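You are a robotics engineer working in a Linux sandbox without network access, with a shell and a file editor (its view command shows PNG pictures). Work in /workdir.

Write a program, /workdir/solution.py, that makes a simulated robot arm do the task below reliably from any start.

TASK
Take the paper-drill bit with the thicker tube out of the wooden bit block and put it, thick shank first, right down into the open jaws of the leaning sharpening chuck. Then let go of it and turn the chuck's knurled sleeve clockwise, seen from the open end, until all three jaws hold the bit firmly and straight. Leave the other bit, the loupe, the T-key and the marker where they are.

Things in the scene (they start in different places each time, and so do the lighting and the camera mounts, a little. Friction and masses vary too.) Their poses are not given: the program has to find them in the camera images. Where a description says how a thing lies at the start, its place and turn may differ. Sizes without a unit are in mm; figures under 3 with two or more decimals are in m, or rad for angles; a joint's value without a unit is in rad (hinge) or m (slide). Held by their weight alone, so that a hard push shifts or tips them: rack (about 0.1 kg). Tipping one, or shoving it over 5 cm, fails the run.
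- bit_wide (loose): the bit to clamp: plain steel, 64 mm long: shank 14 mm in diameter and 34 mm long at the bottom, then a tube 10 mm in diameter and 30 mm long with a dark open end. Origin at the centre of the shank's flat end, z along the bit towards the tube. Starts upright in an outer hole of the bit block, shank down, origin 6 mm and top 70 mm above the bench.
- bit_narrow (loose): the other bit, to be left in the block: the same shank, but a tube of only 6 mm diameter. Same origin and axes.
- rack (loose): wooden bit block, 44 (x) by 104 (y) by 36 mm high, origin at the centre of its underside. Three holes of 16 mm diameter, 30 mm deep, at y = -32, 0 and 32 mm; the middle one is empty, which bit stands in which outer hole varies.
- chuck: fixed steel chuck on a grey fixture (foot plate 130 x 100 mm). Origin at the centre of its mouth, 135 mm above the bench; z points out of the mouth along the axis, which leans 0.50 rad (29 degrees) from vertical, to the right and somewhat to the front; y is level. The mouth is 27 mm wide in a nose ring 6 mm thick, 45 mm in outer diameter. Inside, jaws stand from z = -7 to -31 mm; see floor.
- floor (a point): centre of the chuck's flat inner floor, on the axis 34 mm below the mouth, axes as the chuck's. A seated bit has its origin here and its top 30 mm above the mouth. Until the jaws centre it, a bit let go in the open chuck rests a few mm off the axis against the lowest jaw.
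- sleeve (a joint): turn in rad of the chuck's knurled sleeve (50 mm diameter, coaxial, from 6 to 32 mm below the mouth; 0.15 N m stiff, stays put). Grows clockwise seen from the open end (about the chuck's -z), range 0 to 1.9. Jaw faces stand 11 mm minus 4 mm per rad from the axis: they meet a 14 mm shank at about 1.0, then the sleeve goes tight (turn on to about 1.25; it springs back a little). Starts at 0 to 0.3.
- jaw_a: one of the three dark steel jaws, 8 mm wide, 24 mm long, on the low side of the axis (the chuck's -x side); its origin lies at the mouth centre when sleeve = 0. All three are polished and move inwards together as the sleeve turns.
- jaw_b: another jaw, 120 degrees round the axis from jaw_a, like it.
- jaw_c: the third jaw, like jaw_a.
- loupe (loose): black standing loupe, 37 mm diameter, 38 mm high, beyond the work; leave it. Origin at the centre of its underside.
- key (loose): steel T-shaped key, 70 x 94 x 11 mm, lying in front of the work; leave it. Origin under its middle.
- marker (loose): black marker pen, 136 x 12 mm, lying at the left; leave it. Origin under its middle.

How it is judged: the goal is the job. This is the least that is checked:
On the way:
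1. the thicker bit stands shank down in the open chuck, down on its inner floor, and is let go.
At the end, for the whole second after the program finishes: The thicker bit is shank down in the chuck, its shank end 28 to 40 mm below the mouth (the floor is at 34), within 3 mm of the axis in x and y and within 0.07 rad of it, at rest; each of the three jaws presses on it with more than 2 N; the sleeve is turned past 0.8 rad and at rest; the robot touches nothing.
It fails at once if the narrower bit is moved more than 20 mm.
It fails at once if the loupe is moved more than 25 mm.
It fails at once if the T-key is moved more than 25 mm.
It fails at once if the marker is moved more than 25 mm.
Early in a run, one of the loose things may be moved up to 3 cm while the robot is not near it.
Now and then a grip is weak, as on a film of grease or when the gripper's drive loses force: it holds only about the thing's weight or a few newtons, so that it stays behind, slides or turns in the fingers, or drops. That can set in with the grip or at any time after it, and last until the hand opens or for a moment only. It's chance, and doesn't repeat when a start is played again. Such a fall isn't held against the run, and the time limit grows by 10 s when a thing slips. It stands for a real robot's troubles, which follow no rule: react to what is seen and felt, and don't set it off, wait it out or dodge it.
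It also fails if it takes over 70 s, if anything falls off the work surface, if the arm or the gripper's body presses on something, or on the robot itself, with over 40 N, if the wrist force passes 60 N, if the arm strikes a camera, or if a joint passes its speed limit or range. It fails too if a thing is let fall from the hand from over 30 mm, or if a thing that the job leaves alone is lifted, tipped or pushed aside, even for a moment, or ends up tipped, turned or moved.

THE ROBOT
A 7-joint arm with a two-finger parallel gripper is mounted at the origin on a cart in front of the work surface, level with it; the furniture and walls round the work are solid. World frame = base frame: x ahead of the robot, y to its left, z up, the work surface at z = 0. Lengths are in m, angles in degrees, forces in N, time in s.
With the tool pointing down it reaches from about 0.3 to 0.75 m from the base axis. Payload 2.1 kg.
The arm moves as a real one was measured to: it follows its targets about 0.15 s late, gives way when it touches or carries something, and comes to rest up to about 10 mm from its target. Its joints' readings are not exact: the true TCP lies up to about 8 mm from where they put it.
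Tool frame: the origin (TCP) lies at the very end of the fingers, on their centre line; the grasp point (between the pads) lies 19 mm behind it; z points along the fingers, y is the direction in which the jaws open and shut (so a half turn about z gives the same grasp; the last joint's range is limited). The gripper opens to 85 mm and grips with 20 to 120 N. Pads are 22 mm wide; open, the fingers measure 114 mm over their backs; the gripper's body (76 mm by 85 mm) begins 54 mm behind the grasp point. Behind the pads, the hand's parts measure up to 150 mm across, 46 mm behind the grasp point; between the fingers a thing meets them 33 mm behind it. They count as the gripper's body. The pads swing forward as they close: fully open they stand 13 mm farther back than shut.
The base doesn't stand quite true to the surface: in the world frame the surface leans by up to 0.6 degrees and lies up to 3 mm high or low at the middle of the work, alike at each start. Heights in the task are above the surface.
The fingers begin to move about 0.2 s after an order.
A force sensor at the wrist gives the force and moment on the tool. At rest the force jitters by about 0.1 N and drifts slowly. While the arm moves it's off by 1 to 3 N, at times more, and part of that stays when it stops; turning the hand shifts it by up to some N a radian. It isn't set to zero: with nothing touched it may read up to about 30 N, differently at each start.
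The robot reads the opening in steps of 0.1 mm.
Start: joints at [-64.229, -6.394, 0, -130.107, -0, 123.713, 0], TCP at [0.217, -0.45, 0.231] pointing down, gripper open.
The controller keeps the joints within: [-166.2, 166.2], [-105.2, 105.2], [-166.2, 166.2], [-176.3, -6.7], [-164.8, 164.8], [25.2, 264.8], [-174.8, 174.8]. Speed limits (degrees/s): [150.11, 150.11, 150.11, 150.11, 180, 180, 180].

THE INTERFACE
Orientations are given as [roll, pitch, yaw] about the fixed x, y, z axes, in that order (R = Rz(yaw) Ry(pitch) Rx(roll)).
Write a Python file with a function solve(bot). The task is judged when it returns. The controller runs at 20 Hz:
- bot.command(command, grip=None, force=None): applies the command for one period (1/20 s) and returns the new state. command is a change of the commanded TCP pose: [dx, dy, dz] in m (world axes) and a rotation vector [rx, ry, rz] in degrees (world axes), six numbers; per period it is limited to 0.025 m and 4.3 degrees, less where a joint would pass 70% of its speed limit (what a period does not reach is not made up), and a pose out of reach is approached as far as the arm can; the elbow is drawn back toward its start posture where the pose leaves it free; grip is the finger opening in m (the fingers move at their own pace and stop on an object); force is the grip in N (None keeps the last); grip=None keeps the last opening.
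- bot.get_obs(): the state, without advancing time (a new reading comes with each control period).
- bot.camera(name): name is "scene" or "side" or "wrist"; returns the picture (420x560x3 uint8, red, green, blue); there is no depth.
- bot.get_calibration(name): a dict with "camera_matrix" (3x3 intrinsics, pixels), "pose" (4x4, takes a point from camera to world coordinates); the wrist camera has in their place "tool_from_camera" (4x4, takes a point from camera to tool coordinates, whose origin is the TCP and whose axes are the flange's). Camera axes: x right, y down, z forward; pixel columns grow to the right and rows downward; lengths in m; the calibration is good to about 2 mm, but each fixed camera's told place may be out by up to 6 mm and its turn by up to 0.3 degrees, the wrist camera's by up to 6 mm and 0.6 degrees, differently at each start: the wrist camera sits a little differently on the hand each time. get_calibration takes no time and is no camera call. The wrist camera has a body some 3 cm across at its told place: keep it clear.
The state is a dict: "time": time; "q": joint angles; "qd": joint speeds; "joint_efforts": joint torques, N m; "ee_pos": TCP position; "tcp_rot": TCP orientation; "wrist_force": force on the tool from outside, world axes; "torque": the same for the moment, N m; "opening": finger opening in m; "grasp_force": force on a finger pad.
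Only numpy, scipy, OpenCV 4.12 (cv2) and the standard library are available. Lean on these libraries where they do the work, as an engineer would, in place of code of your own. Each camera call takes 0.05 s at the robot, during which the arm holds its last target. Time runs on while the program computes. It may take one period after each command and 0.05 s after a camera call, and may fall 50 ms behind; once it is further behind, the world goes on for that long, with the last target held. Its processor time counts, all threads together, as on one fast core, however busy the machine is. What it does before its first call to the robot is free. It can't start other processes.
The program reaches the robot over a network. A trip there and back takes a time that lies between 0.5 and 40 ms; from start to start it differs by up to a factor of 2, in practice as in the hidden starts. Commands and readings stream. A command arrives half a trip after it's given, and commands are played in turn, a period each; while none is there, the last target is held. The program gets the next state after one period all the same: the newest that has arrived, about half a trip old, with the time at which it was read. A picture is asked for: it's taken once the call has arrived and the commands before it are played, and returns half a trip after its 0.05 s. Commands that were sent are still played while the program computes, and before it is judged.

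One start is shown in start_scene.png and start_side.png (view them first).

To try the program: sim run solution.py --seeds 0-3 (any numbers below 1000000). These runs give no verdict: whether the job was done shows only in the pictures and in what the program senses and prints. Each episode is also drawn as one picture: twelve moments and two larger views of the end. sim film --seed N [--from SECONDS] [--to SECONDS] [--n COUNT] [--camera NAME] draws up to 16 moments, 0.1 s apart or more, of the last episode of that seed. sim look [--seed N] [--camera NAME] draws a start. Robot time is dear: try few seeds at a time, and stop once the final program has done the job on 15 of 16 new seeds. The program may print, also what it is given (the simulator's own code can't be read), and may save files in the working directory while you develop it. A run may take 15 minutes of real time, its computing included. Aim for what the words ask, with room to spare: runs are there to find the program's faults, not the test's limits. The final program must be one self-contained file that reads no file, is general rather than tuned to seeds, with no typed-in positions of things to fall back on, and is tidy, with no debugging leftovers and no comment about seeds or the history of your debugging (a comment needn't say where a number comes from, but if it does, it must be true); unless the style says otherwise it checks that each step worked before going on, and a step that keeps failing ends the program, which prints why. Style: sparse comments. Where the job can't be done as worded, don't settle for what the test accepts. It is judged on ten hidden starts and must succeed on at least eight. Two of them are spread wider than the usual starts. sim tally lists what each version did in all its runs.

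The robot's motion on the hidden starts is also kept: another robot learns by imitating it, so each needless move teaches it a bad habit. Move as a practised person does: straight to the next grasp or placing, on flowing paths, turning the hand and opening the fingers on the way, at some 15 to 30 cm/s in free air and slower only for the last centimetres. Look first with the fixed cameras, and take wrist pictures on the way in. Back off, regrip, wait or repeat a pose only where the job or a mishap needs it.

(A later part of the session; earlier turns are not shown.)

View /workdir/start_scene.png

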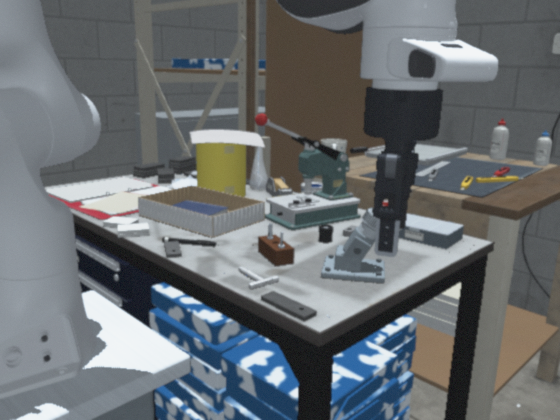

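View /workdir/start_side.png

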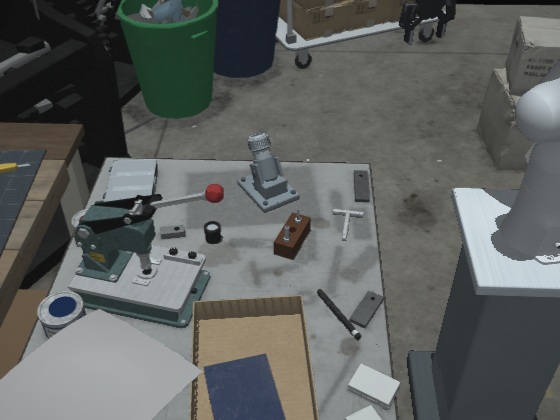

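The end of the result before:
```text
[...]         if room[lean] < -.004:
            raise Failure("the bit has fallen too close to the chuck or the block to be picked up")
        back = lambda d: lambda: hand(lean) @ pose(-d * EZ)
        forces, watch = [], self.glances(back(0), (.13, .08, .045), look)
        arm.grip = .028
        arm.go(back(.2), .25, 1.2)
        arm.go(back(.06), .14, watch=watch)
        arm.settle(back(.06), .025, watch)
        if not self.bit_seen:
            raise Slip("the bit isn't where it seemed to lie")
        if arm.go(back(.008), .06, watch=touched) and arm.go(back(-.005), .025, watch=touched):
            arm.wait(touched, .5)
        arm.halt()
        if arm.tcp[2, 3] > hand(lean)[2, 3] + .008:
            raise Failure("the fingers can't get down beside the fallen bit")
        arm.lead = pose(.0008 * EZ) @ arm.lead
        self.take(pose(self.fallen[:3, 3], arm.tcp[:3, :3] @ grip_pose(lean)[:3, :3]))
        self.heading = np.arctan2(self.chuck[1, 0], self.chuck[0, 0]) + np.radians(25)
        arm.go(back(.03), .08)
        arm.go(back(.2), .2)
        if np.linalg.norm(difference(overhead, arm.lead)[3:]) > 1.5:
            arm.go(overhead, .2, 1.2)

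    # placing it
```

```bash
cd /workdir && head -8 f_drop2.py | grep -v _sf > f_drop3.py; for w in 0.95; do (cat dev.py; echo "WHEN=$w"; cat f_drop3.py) > test_d.py; done; tail -9 test_d.py; sim run test_d.py --seeds 9
```

```text
WHEN=0.95

# fault: the bit falls out in the first carry; only look for it
_c=_Proxy.command
def _cmd(s,c,grip=None,force=None):
    a=_J[0].arm; t=[m[1] for m in _LOG['marks'] if m[0]=='carry']
    if t and WHEN<a.time-t[0]<WHEN+.25: grip=.016
    return _c(s,c,grip,force)
_Proxy.command=_cmd
seed 9: ran (65.49 s, 4.14 s of it while the program computed)
  peaks (forces smoothed over 0.04 s; joint_speed as a share of its limit): {'wrist_N': 11.53, 'joint_speed': 0.71}
  printed:
    Recovering: the grip went weak with the bit still in its hole
    Recovering: the bit slipped out of the fingers
    tip -54.3 47.6
    Recovering: the bit isn't standing in the chuck
    Recovering: the bit isn't where it seemed to lie
    Recovering: the bit isn't where it seemed to lie
    Stopped: the bit has fallen and isn't to be seen
    off 0.008921172269270104 log 098301 pick_from_rack@0.2 close@4.4 close@6.3 carry@7.4 pick_fallen@8.9 find_fallen@8.9 close@14.5 carry@17.6 insert@19.0 release@23.9 pick_fallen@27.9 find_fallen@27.9 pick_fallen@42.6 find_fallen@42.6 pick_fallen@53.0 find_fallen@53.0
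seed 9 drawn, picture: /workdir/pics/film_20_9.png
1 run
```

```bash
cd /workdir && python3 rv.py 098301 | head -60; cp m1.png m2.png; python3 rv.py 098301 4.4 7.5 2;  python3 rv.py 098301 13 24.5 3
```

View /workdir/pics/film_20_9.png

View /workdir/m2.png

```text
0.00 <lambda>               [-0.1 -3.1 -1.3  0.1 -0.1 -0.0] 0.93
0.13 chuck_outline          [ 622.5 -111.3  134.7   -0.1    0.1  -50.8] 0.81
0.13 rack_outline           [452.2  69.5  35.8   0.0  -0.1  -7.1] 0.96
2.56 rack_outline           [455.6  56.9  38.4  -0.1   0.0  -8.1] 0.86
2.56 standing_bit_outline   [450.5  25.4  72.4  -0.1  -0.0  -8.1] 0.66
3.11 rack_outline           [454.7  58.1  39.9  -0.0   0.0  -8.2] 0.89
3.11 standing_bit_outline   [449.8  26.8  73.9  -0.4  -0.2  -8.2] 0.75
3.46 rack_outline           [454.7  59.1  40.4  -0.0   0.0  -8.1] 0.89
3.46 standing_bit_outline   [450.0  27.8  74.5  -0.3  -0.1  -8.1] 0.82
3.71 rack_outline           [455.1  59.6  40.8  -0.1   0.0  -8.3] 0.90
3.71 standing_bit_outline   [450.4  28.3  74.9  -0.5   0.1  -8.3] 0.82
9.92 lying_bit_outline      [512.1  32.8   4.2 -72.1  65.7  73.8] 0.85
12.75 lying_bit_outline      [509.8  35.4   4.0 -69.6  63.7  75.1] 0.81
13.10 lying_bit_outline      [509.5  37.0   4.8 -69.7  63.7  75.2] 0.92
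13.65 lying_bit_outline      [509.0  41.1   3.2 -74.1  67.1  73.0] 0.77
17.76 bit_outline            [ -13.4   -0.6   -1.7    0.0 -123.8   -0.7] 0.45
17.76 chuck_outline          [ 624.2 -130.5  139.9    0.2   -0.2  -51.6] 0.74
19.41 bit_outline            [  -8.5   -0.7   -0.5    0.4 -111.8   -0.1] 0.55
19.41 chuck_outline          [ 625.1 -125.2  140.3   -0.2   -0.2  -51.1] 0.72
19.86 bit_outline            [  -7.5   -0.8   -0.1    0.4 -109.6   -0.0] 0.59
19.86 chuck_outline          [ 624.7 -125.1  140.7   -0.1   -0.1  -51.6] 0.63
27.66 chuck_outline          [ 624.2 -127.8  139.5   -0.2    0.1  -51.1] 0.70
27.66 standing_bit_outline   [ 634.8 -131.2  170.2   10.5   26.5  -49.7] 0.23
30.72 lying_bit_outline      [486.6  43.9  48.0 -64.9  71.9  65.0] 0.91
33.81 lying_bit_outline      [472.0  -4.4  46.8  74.9  65.3 -75.1] 0.67
37.15 lying_bit_outline      [ 883.6 -156.2    8.2  -75.6   60.3   80.4] 0.60
40.63 lying_bit_outline      [ 878.5 -153.4    8.0  -76.3   64.3   76.5] 0.15
47.44 lying_bit_outline      [868.3 -40.5  11.6 -76.2  64.3  76.5] 0.66
51.01 lying_bit_outline      [866.1 -39.1   9.3 -75.9  63.9  76.8] 0.21
51.71 lying_bit_outline      [865.4 -39.1  14.8 -76.1  65.9  74.8] 0.17
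57.61 lying_bit_outline      [639.6 -77.0  11.7 -94.0  49.1  94.0] 0.48
60.76 lying_bit_outline      [598.9 -23.0  11.5 -94.2  49.0  94.2] 0.46
63.31 lying_bit_outline      [625.0 -56.8  11.5  38.6  83.8 -38.6] 0.44
4.47 [452.9  28.8  55.0] h-184.4 err [-0.1  0.2 -0.1  0.1  0.1  0.2] F [-0.6  1.2  0.1] Fa -0.6 M -0.08 q7 -19.1 op 36.0 gf 0
4.57 [453.0  28.8  54.7] h-184.6 err [-0.1  0.1  0.1  0.1  0.1  0.1] F [-0.6  0.9  0.2] Fa -0.3 M -0.08 q7 -19.1 op 36.0 gf 0
4.67 [453.3  28.8  54.8] h-184.4 err [0.1 0.0 0.4 0.1 0.0 0.1] F [-0.6  0.9  0.1] Fa -0.4 M -0.08 q7 -19.1 op 22.7 gf 0
4.77 [453.4  28.7  54.9] h-184.3 err [ 0.2 -0.0  0.5  0.1 -0.0  0.1] F [-1.2  0.7  3.1] Fa 2.1 M -0.01 q7 -19.1 op 8.2 gf 42
4.87 [453.6  28.7  54.9] h-184.1 err [ 0.4 -0.1  0.6  0.1 -0.1  0.1] F [-0.6  1.2  0.6] Fa -0.1 M -0.04 q7 -19.1 op 8.2 gf 40
4.97 [453.6  28.6  55.0] h-184.1 err [ 0.4 -0.2  0.4  0.1 -0.1  0.1] F [-0.8  1.0  0.3] Fa -0.4 M -0.05 q7 -19.1 op 8.2 gf 40
5.07 [454.4  28.3  55.4] h-183.3 err [ 1.2 -0.4 -0.2  0.1 -0.1  0.1] F [-0.7  1.1 -0.6] Fa -1.1 M -0.10 q7 -19.1 op 8.2 gf 40
5.17 [454.8  28.1  56.3] h-182.3 err [ 1.6 -0.6 -1.7  0.1 -0.1  0.1] F [-0.8  0.8 -0.9] Fa -1.3 M -0.12 q7 -19.1 op 8.2 gf 40
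5.27 [454.7  28.1  58.9] h-180.1 err [ 1.4 -0.7 -2.8  0.1 -0.0  0.1] F [-0.5  0.5 -1.3] Fa -1.5 M -0.11 q7 -19.1 op 8.2 gf 40
5.37 [454.9  28.1  64.2] h-175.4 err [ 1.7 -0.6 -2.5  0.0  0.0  0.2] F [-0.3  1.0 -0.9] Fa -1.3 M -0.10 q7 -19.1 op 8.2 gf 40
5.47 [454.9  28.3  70.8] h-169.7 err [ 1.6 -0.5 -1.4  0.0 -0.0  0.3] F [-0.3  0.6 -0.6] Fa -0.9 M -0.09 q7 -19.0 op 9.6 gf 8
5.57 [454.4  28.5  77.3] h-164.2 err [-0.4  0.2  6.6  0.1 -0.0 -0.4] F [-0.4  0.8  0.6] Fa 0.1 M -0.09 q7 -18.4 op 8.1 gf 40
5.67 [452.4  28.3  76.7] h-165.3 err [-2.4 -0.0  6.4  0.1  0.0 -0.5] F [-0.2  0.6  0.7] Fa 0.3 M -0.04 q7 -18.4 op 8.1 gf 41
5.77 [449.4  27.9  69.0] h-172.8 err [-5.2 -0.4  0.2  0.0  0.2 -0.5] F [-0.9  0.8 -0.4] Fa -0.9 M -0.10 q7 -18.4 op 8.1 gf 41
5.87 [449.9  28.3  62.8] h-178.2 err [-4.5 -0.1 -3.6 -0.2  0.2 -0.1] F [-0.7  1.1 -1.2] Fa -1.7 M -0.12 q7 -18.4 op 8.1 gf 41
5.97 [452.9  28.9  60.2] h-179.9 err [-1.2  0.4 -2.8 -0.1  0.0 -0.1] F [-0.7  1.1 -0.7] Fa -1.2 M -0.13 q7 -18.4 op 8.1 gf 41
6.07 [454.9  29.3  58.9] h-180.5 err [ 1.1  0.7 -0.8 -0.0 -0.0 -0.1] F [-0.0  0.9  0.1] Fa -0.2 M -0.07 q7 -18.4 op 14.0 gf 0
6.17 [455.0  29.3  57.4] h-181.8 err [ 1.5  0.6  0.4 -0.0 -0.0  0.0] F [-0.4  0.8  0.1] Fa -0.3 M -0.08 q7 -18.4 op 25.8 gf 0
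6.27 [454.5  29.3  55.8] h-183.4 err [ 1.2  0.6  0.3 -0.0  0.0  0.1] F [-0.3  0.9  0.1] Fa -0.4 M -0.08 q7 -18.5 op 25.9 gf 0
6.37 [454.2  29.2  54.6] h-184.5 err [ 0.9  0.5 -0.2 -0.1  0.1  0.1] F [-0.4  0.9 -0.0] Fa -0.5 M -0.08 q7 -18.5 op 25.9 gf 0
6.47 [454.2  29.0  54.1] h-184.8 err [ 0.9  0.2 -0.4 -0.1  0.1  0.1] F [-0.5  0.9 -0.0] Fa -0.5 M -0.08 q7 -18.7 op 25.9 gf 0
6.57 [454.4  28.8  54.2] h-184.6 err [ 1.1  0.0 -0.2 -0.1  0.0  0.1] F [-0.5  1.0  0.1] Fa -0.5 M -0.08 q7 -18.8 op 20.1 gf 0
6.67 [454.5  28.6  54.3] h-184.4 err [ 1.2 -0.2 -0.0 -0.1 -0.0  0.1] F [-0.7  1.0  0.3] Fa -0.3 M -0.09 q7 -18.9 op 8.2 gf 40
6.77 [454.4  28.4  54.2] h-184.4 err [ 1.2 -0.4 -0.0 -0.1 -0.1  0.0] F [-0.6  1.3  1.1] Fa 0.3 M 0.01 q7 -18.9 op 8.2 gf 40
6.87 [454.4  28.3  54.2] h-184.4 err [ 1.1 -0.4 -0.3 -0.1 -0.1  0.0] F [-0.6  1.4  0.8] Fa -0.0 M 0.01 q7 -18.9 op 8.2 gf 40
6.97 [454.4  28.3  54.5] h-184.2 err [ 1.2 -0.5 -1.2 -0.1 -0.1  0.0] F [-0.5  0.9 -0.7] Fa -1.1 M -0.10 q7 -18.9 op 8.2 gf 40
7.07 [454.3  28.3  55.8] h-183.1 err [ 1.0 -0.4 -2.2 -0.1 -0.1  0.1] F [-0.4  1.1 -1.2] Fa -1.6 M -0.11 q7 -18.9 op 8.2 gf 40
7.17 [454.4  28.5  59.3] h-180.0 err [ 1.2 -0.2 -2.4 -0.0 -0.0  0.1] F [-0.4  0.8 -1.3] Fa -1.5 M -0.11 q7 -18.9 op 8.2 gf 40
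7.27 [454.6  28.3  65.1] h-174.8 err [ 1.4 -0.5 -1.6  0.0 -0.0  0.1] F [-0.6  0.6 -1.3] Fa -1.6 M -0.13 q7 -18.8 op 8.2 gf 40
7.37 [454.4  29.0  71.6] h-169.4 err [ 1.2  0.2 -0.7  0.1 -0.0  0.0] F [-0.6 -0.4 -0.9] Fa -0.9 M -0.14 q7 -18.6 op 8.2 gf 40
7.47 [453.9  30.0  77.8] h-164.5 err [ 0.7  1.3 -0.3  0.1 -0.0  0.1] F [-0.7  0.7 -0.7] Fa -1.1 M -0.15 q7 -18.3 op 8.2 gf 40
13.00 [512.4  24.6  83.8] h-139.4 err [-0.4  0.0 -0.1 -0.1 -0.0  0.7] F [-1.3  0.8  0.1] Fa -0.6 M -0.07 q7 -102.8 op 28.1 gf 0
13.20 [511.1  27.3  66.9] h-155.6 err [-0.6 -0.2  0.5  0.0  0.1  0.6] F [-2.4  0.0  0.1] Fa -0.6 M -0.08 q7 -102.8 op 28.1 gf 0
13.35 [510.3  28.7  59.2] h-163.2 err [-0.5 -0.4  0.5  0.0  0.2  0.5] F [-1.8  0.3 -0.0] Fa -0.7 M -0.08 q7 -102.8 op 28.1 gf 0
13.50 [510.0  29.7  51.8] h-170.1 err [-0.4 -0.7  0.4  0.0  0.1  0.4] F [-1.8  0.6 -0.1] Fa -0.9 M -0.07 q7 -102.8 op 28.1 gf 0
13.65 [509.8  31.1  42.9] h-178.5 err [-0.4 -0.5  0.0 -0.0  0.0  0.5] F [-1.3  0.5  0.0] Fa -0.6 M -0.07 q7 -102.8 op 28.1 gf 0
13.86 [509.6  33.0  31.6] h-189.2 err [-0.3 -0.3  0.5 -0.1 -0.0  0.5] F [-1.6  0.6  0.2] Fa -0.5 M -0.08 q7 -102.8 op 28.1 gf 0
14.01 [509.5  34.7  23.7] h-196.7 err [-0.2 -0.5  1.2 -0.1 -0.1  0.4] F [-2.2  0.5  0.3] Fa -0.6 M -0.08 q7 -102.8 op 28.1 gf 0
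14.16 [510.2  37.7  16.2] h-204.2 err [ 0.8  0.2  1.2 -0.1 -0.1  0.4] F [-1.6  0.7  0.0] Fa -0.7 M -0.07 q7 -102.8 op 28.1 gf 0
14.31 [510.4  39.5   9.9] h-210.4 err [ 1.2  0.0  0.7 -0.0 -0.0  0.3] F [-1.7  0.9 -0.1] Fa -0.9 M -0.08 q7 -102.8 op 28.1 gf 0
14.46 [510.3  39.9   6.9] h-213.2 err [ 1.2 -0.8  2.1 -0.1 -0.1  0.2] F [-7.6 -0.3  9.9] Fa 6.5 M -0.59 q7 -102.8 op 28.1 gf 5
14.61 [510.3  39.9   6.9] h-213.2 err [ 0.0  0.0  0.0  0.0 -0.0  0.0] F [-7.3 -0.7  7.7] Fa 4.8 M -0.57 q7 -102.8 op 28.1 gf 4
14.76 [512.9  40.0   8.3] h-211.2 err [ 2.6  0.1  1.2  0.0 -0.3 -0.0] F [-1.7  0.5  0.2] Fa -0.6 M -0.11 q7 -102.8 op 14.6 gf 0
14.91 [513.5  40.0   8.6] h-210.8 err [ 3.2  0.1  1.2  0.0 -0.3 -0.0] F [-1.7  0.6 -0.0] Fa -0.8 M -0.08 q7 -102.8 op 7.7 gf 40
15.06 [512.9  40.1   8.6] h-211.0 err [ 2.7  0.3  0.1  0.0 -0.2  0.0] F [-1.5  1.0 -0.3] Fa -1.1 M -0.07 q7 -102.8 op 7.7 gf 40
15.21 [511.4  40.5  11.0] h-209.5 err [ 1.3  1.0 -1.6  0.1  0.0  0.1] F [-1.9  0.6 -1.2] Fa -1.9 M -0.08 q7 -102.8 op 7.7 gf 40
15.36 [511.1  40.9  20.1] h-201.7 err [ 1.3  2.1 -1.6  0.2  0.1  0.1] F [-1.3  0.6 -2.2] Fa -2.6 M -0.08 q7 -102.6 op 7.7 gf 40
15.51 [511.1  40.8  38.7] h-185.4 err [ 1.5  3.5  0.6  0.4  0.2 -0.2] F [-2.2  0.8 -1.6] Fa -2.4 M -0.06 q7 -102.2 op 7.7 gf 40
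15.66 [510.1  38.1  62.6] h-163.7 err [ 0.4  3.1  1.2  0.4  0.3 -0.1] F [-2.1  1.2 -0.4] Fa -1.4 M -0.07 q7 -101.9 op 7.7 gf 40
15.81 [509.1  34.3  90.4] h-138.2 err [-0.9  2.3  1.0  0.3  0.3 -0.1] F [-2.7 -0.2 -0.3] Fa -1.0 M -0.09 q7 -101.5 op 7.7 gf 40
15.96 [510.7  31.4 120.5] h-110.3 err [ 0.5  2.4  1.7  0.2  0.0 -0.0] F [-1.6  0.8 -0.8] Fa -1.5 M -0.06 q7 -101.1 op 7.7 gf 40
16.11 [511.9  27.0 150.5] h-81.9 err [ 1.4  1.1  2.3  0.2  0.1 -0.0] F [-1.6  1.6 -0.6] Fa -1.6 M -0.07 q7 -100.9 op 7.7 gf 40
16.26 [511.6  22.0 175.0] h-58.7 err [ 0.4 -0.3  1.0  0.1 -0.1  0.4] F [-1.2  0.6  0.1] Fa -0.5 M -0.07 q7 -100.5 op 7.7 gf 40
16.41 [513.7  16.4 191.5] h-41.5 err [ 0.5 -0.3 -0.3  0.0 -0.3  1.6] F [-1.6  2.1 -0.1] Fa -1.3 M -0.07 q7 -98.3 op 7.7 gf 40
16.56 [517.5   7.9 200.3] h-29.5 err [ 0.5 -0.2 -0.8 -0.1 -0.5  2.6] F [-0.9  0.6 -0.8] Fa -1.2 M -0.05 q7 -92.6 op 7.7 gf 40
16.71 [520.1  -2.6 204.6] h-21.0 err [-1.7 -0.0 -1.9 -0.2 -0.2  2.7] F [-1.3  1.0 -1.0] Fa -1.7 M -0.05 q7 -83.8 op 7.7 gf 40
16.86 [525.0 -13.4 209.9] h-10.8 err [-2.1  0.6 -0.9 -0.2 -0.3  2.2] F [-1.2  0.9 -0.9] Fa -1.5 M -0.02 q7 -73.7 op 7.7 gf 40
17.01 [530.9 -25.5 214.6] h-0.5 err [-1.6  0.1 -0.4 -0.3 -0.2  1.7] F [-1.2  0.3 -1.3] Fa -1.6 M -0.01 q7 -63.4 op 7.7 gf 40
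17.16 [537.0 -37.2 217.9] h8.6 err [-1.0 -0.0 -1.0 -0.2 -0.1  1.2] F [-0.5  1.4 -0.3] Fa -0.9 M 0.01 q7 -53.1 op 7.7 gf 40
17.31 [543.1 -48.5 222.2] h18.5 err [-0.3  0.4 -0.7 -0.2  0.0  1.1] F [-0.9 -0.1 -1.8] Fa -1.8 M 0.04 q7 -43.1 op 7.7 gf 40
17.46 [548.7 -60.3 226.6] h28.4 err [-0.1  0.2 -0.3 -0.2  0.1  1.1] F [-1.2  1.5  0.3] Fa -0.6 M 0.04 q7 -33.2 op 7.7 gf 40
17.61 [554.2 -72.0 230.6] h37.9 err [-0.0  0.1 -0.3 -0.1  0.1  1.1] F [-0.5  0.5 -0.6] Fa -0.9 M 0.06 q7 -23.4 op 7.7 gf 40
17.76 [559.7 -83.2 234.4] h47.1 err [ 0.2  0.2 -0.4 -0.1  0.2  0.8] F [-0.1  0.2 -0.1] Fa -0.2 M 0.07 q7 -13.7 op 7.7 gf 40
17.96 [567.3 -95.7 236.2] h55.6 err [ 0.2 -0.1 -2.2 -0.1  1.1 -0.3] F [ 0.6  1.0 -0.1] Fa -0.3 M 0.08 q7 -3.1 op 7.7 gf 40
18.11 [ 575.9 -105.3  234.6] h60.3 err [ 1.5 -2.6 -5.2 -0.2  1.1 -1.4] F [-0.1 -0.3 -1.2] Fa -1.0 M 0.05 q7 2.5 op 7.7 gf 40
18.26 [ 582.2 -111.9  233.4] h63.7 err [-1.3 -2.4 -7.1 -0.4  0.8 -1.5] F [-0.4  0.4  0.4] Fa 0.1 M -0.01 q7 6.7 op 7.7 gf 40
18.41 [ 588.6 -118.2  236.1] h70.3 err [-4.8 -0.9 -5.1 -0.6  0.2 -1.4] F [-1.0  0.5 -0.1] Fa -0.6 M -0.06 q7 11.9 op 7.7 gf 40
18.56 [ 597.6 -128.3  238.6] h79.0 err [-5.9 -2.2 -3.5 -1.0 -0.0 -1.3] F [-0.9  0.4 -0.4] Fa -0.7 M -0.11 q7 20.3 op 7.7 gf 40
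18.71 [ 603.1 -135.3  242.4] h86.6 err [-10.5   0.1  -0.7  -1.2   1.7  -0.6] F [-0.6  0.2 -0.7] Fa -0.9 M -0.21 q7 35.6 op 7.7 gf 40
18.86 [ 608.3 -134.8  246.4] h91.5 err [-15.3   9.9   2.1  -0.4   5.9   0.8] F [-1.1  1.5 -0.5] Fa -1.3 M -0.18 q7 53.6 op 7.7 gf 40
19.01 [ 616.0 -134.1  251.4] h98.0 err [-17.8  20.1   6.1   0.5  10.9   2.2] F [-1.1  0.7  0.0] Fa -0.5 M -0.18 q7 72.2 op 7.7 gf 40
19.16 [ 623.1 -132.3  252.6] h100.6 err [-20.0  30.5   6.5   1.6  15.6   3.8] F [-1.1  0.6 -0.0] Fa -0.6 M -0.11 q7 90.9 op 7.7 gf 40
19.31 [ 625.9 -134.9  248.3] h98.6 err [-23.4  33.4   3.5   2.7  18.6   4.8] F [-0.3  1.7  1.0] Fa 0.1 M -0.09 q7 109.6 op 7.7 gf 40
19.51 [ 625.3 -146.9  237.8] h93.6 err [-25.5  22.2  -0.4   2.5  20.2   3.2] F [-0.2  0.1 -1.1] Fa -1.0 M -0.27 q7 122.9 op 7.7 gf 40
19.66 [ 626.7 -140.5  234.0] h88.4 err [-22.2  25.8   3.5   2.0  20.3   3.5] F [-0.1  0.8  0.4] Fa 0.0 M -0.12 q7 126.1 op 7.7 gf 40
19.81 [ 623.6 -140.0  225.6] h79.9 err [-22.7  22.8   3.4   1.5  20.5   3.2] F [0.0 0.9 0.2] Fa -0.2 M -0.23 q7 129.0 op 7.7 gf 40
20.01 [ 620.0 -132.5  211.6] h63.7 err [-22.9  24.5   0.3   1.1  20.7   3.1] F [-0.2  0.6 -0.4] Fa -0.6 M -0.16 q7 132.3 op 7.7 gf 40
20.16 [ 618.8 -128.7  205.7] h56.8 err [-22.0  23.4   1.7   0.7  20.6   2.9] F [ 0.3  0.6 -0.4] Fa -0.5 M -0.18 q7 133.5 op 7.7 gf 40
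20.31 [ 616.5 -125.3  200.0] h49.7 err [-22.9  23.0   1.0   0.5  20.8   2.9] F [-0.6  0.4 -0.4] Fa -0.7 M -0.19 q7 134.2 op 7.7 gf 40
20.46 [ 616.2 -122.6  197.2] h46.3 err [-22.4  23.7   0.6   0.3  20.8   3.0] F [-0.2  0.6 -0.2] Fa -0.4 M -0.16 q7 134.7 op 7.7 gf 40
20.61 [ 616.0 -121.8  196.4] h45.1 err [-22.2  23.9   0.4   0.2  20.8   3.0] F [-0.2  0.5 -0.3] Fa -0.5 M -0.18 q7 135.1 op 7.7 gf 40
20.76 [ 615.8 -121.3  195.8] h44.4 err [-22.3  24.2   0.1   0.1  20.8   3.0] F [-0.4  0.4 -0.2] Fa -0.4 M -0.18 q7 135.2 op 7.7 gf 40
20.91 [ 616.1 -121.1  196.0] h44.6 err [-22.0  24.4   0.3   0.1  20.7   3.0] F [-0.3  0.5 -0.1] Fa -0.3 M -0.16 q7 135.2 op 7.7 gf 40
21.06 [ 616.1 -121.0  196.0] h44.6 err [-21.9  24.5   0.3   0.0  20.7   3.0] F [-0.4  0.4 -0.2] Fa -0.4 M -0.18 q7 135.2 op 7.7 gf 40
21.21 [ 616.2 -120.8  196.0] h44.5 err [-21.8  24.7   0.3  -0.0  20.7   3.0] F [-0.4  0.4 -0.5] Fa -0.7 M -0.18 q7 135.2 op 7.7 gf 40
21.36 [ 616.2 -120.8  196.0] h44.5 err [-21.8  24.7   0.3  -0.0  20.7   3.0] F [-0.4  0.4 -0.3] Fa -0.6 M -0.17 q7 135.2 op 7.7 gf 40
21.51 [ 616.2 -120.9  196.0] h44.5 err [-21.9  24.6   0.3  -0.0  20.7   3.0] F [-0.4  0.4 -0.3] Fa -0.6 M -0.18 q7 135.2 op 7.7 gf 40
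21.66 [ 616.1 -120.9  196.0] h44.5 err [-21.9  24.7   0.2  -0.0  20.7   3.0] F [-0.4  0.6 -0.3] Fa -0.6 M -0.19 q7 135.3 op 7.7 gf 40
21.81 [ 616.1 -120.9  195.9] h44.4 err [-21.9  24.7   0.2  -0.0  20.7   3.0] F [-0.4  0.5 -0.2] Fa -0.5 M -0.18 q7 135.3 op 7.7 gf 40
21.96 [ 616.1 -120.9  195.9] h44.4 err [-21.9  24.6   0.1  -0.0  20.7   3.0] F [-0.4  0.5 -0.2] Fa -0.5 M -0.17 q7 135.3 op 7.7 gf 40
22.11 [ 616.1 -120.9  195.8] h44.4 err [-21.9  24.6   0.1  -0.0  20.7   3.0] F [-0.4  0.6 -0.4] Fa -0.7 M -0.18 q7 135.3 op 7.7 gf 40
22.26 [ 615.9 -120.8  195.3] h43.8 err [-22.0  24.5   0.1  -0.0  20.7   3.0] F [-0.5  0.7 -0.2] Fa -0.6 M -0.18 q7 135.4 op 7.7 gf 40
22.41 [ 614.8 -119.8  192.7] h40.8 err [-22.3  24.6  -0.3  -0.1  20.7   3.0] F [-0.4  0.6  0.0] Fa -0.3 M -0.19 q7 136.1 op 7.7 gf 40
22.56 [ 613.2 -118.0  188.4] h35.8 err [-22.4  24.5  -0.2  -0.1  20.7   2.9] F [ 0.2  0.6 -0.1] Fa -0.3 M -0.19 q7 137.3 op 7.7 gf 40
22.71 [ 609.7 -115.2  181.6] h27.8 err [-23.9  24.8  -1.0  -0.1  20.8   2.9] F [-0.7  0.1 -0.7] Fa -0.9 M -0.18 q7 138.8 op 7.7 gf 40
22.86 [ 604.9 -112.0  174.3] h18.7 err [-26.5  25.2  -1.9  -0.1  20.9   2.8] F [-0.7  0.3 -0.3] Fa -0.6 M -0.18 q7 140.3 op 7.7 gf 40
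23.01 [ 603.5 -109.8  170.3] h14.0 err [-25.9  24.9  -0.1  -0.1  20.8   2.8] F [-0.2  0.7 -0.1] Fa -0.4 M -0.16 q7 141.4 op 7.7 gf 40
23.16 [ 601.6 -108.0  165.3] h8.3 err [-26.3  24.8  -0.3  -0.1  20.9   2.8] F [-0.8 -0.2 -0.2] Fa -0.4 M -0.18 q7 142.4 op 7.7 gf 40
23.31 [ 600.2 -106.2  161.0] h3.5 err [-26.4  24.9  -0.8  -0.0  20.9   2.8] F [-0.4  0.5 -0.2] Fa -0.5 M -0.18 q7 143.3 op 7.7 gf 40
23.46 [ 599.3 -104.8  158.1] h0.2 err [-26.1  24.9  -0.4   0.0  20.9   2.9] F [-0.6  0.6 -0.3] Fa -0.7 M -0.18 q7 143.9 op 7.7 gf 40
23.61 [ 598.5 -103.8  156.1] h-2.2 err [-26.2  24.9  -0.1   0.0  20.9   2.9] F [-0.3  0.5 -0.2] Fa -0.4 M -0.17 q7 144.3 op 7.7 gf 40
23.76 [ 598.2 -103.1  154.9] h-3.6 err [-26.1  25.1   0.0   0.0  20.9   2.9] F [-0.4  0.6 -0.4] Fa -0.7 M -0.17 q7 144.6 op 7.7 gf 40
23.91 [ 598.1 -102.8  154.5] h-4.1 err [-0.0  0.0 -0.1 -0.0 -0.0  0.0] F [-0.4  0.5 -0.2] Fa -0.5 M -0.19 q7 144.7 op 7.7 gf 40
24.06 [ 597.5 -102.0  153.9] h-5.1 err [-0.6  0.9 -0.7 -0.2  1.0 -0.3] F [-0.7 -0.2 -0.9] Fa -0.9 M -0.23 q7 141.5 op 7.7 gf 40
24.21 [594.7 -93.8 151.4] h-11.2 err [-3.4  9.1 -3.2 -0.1  5.9 -0.6] F [-0.1  0.7 -0.5] Fa -0.7 M -0.09 q7 126.2 op 28.5 gf 0
24.36 [591.7 -88.9 152.2] h-13.2 err [-6.4 14.0 -2.3  0.3  9.9 -0.2] F [0.5 0.6 0.8] Fa 0.6 M -0.03 q7 112.4 op 50.9 gf 0
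```

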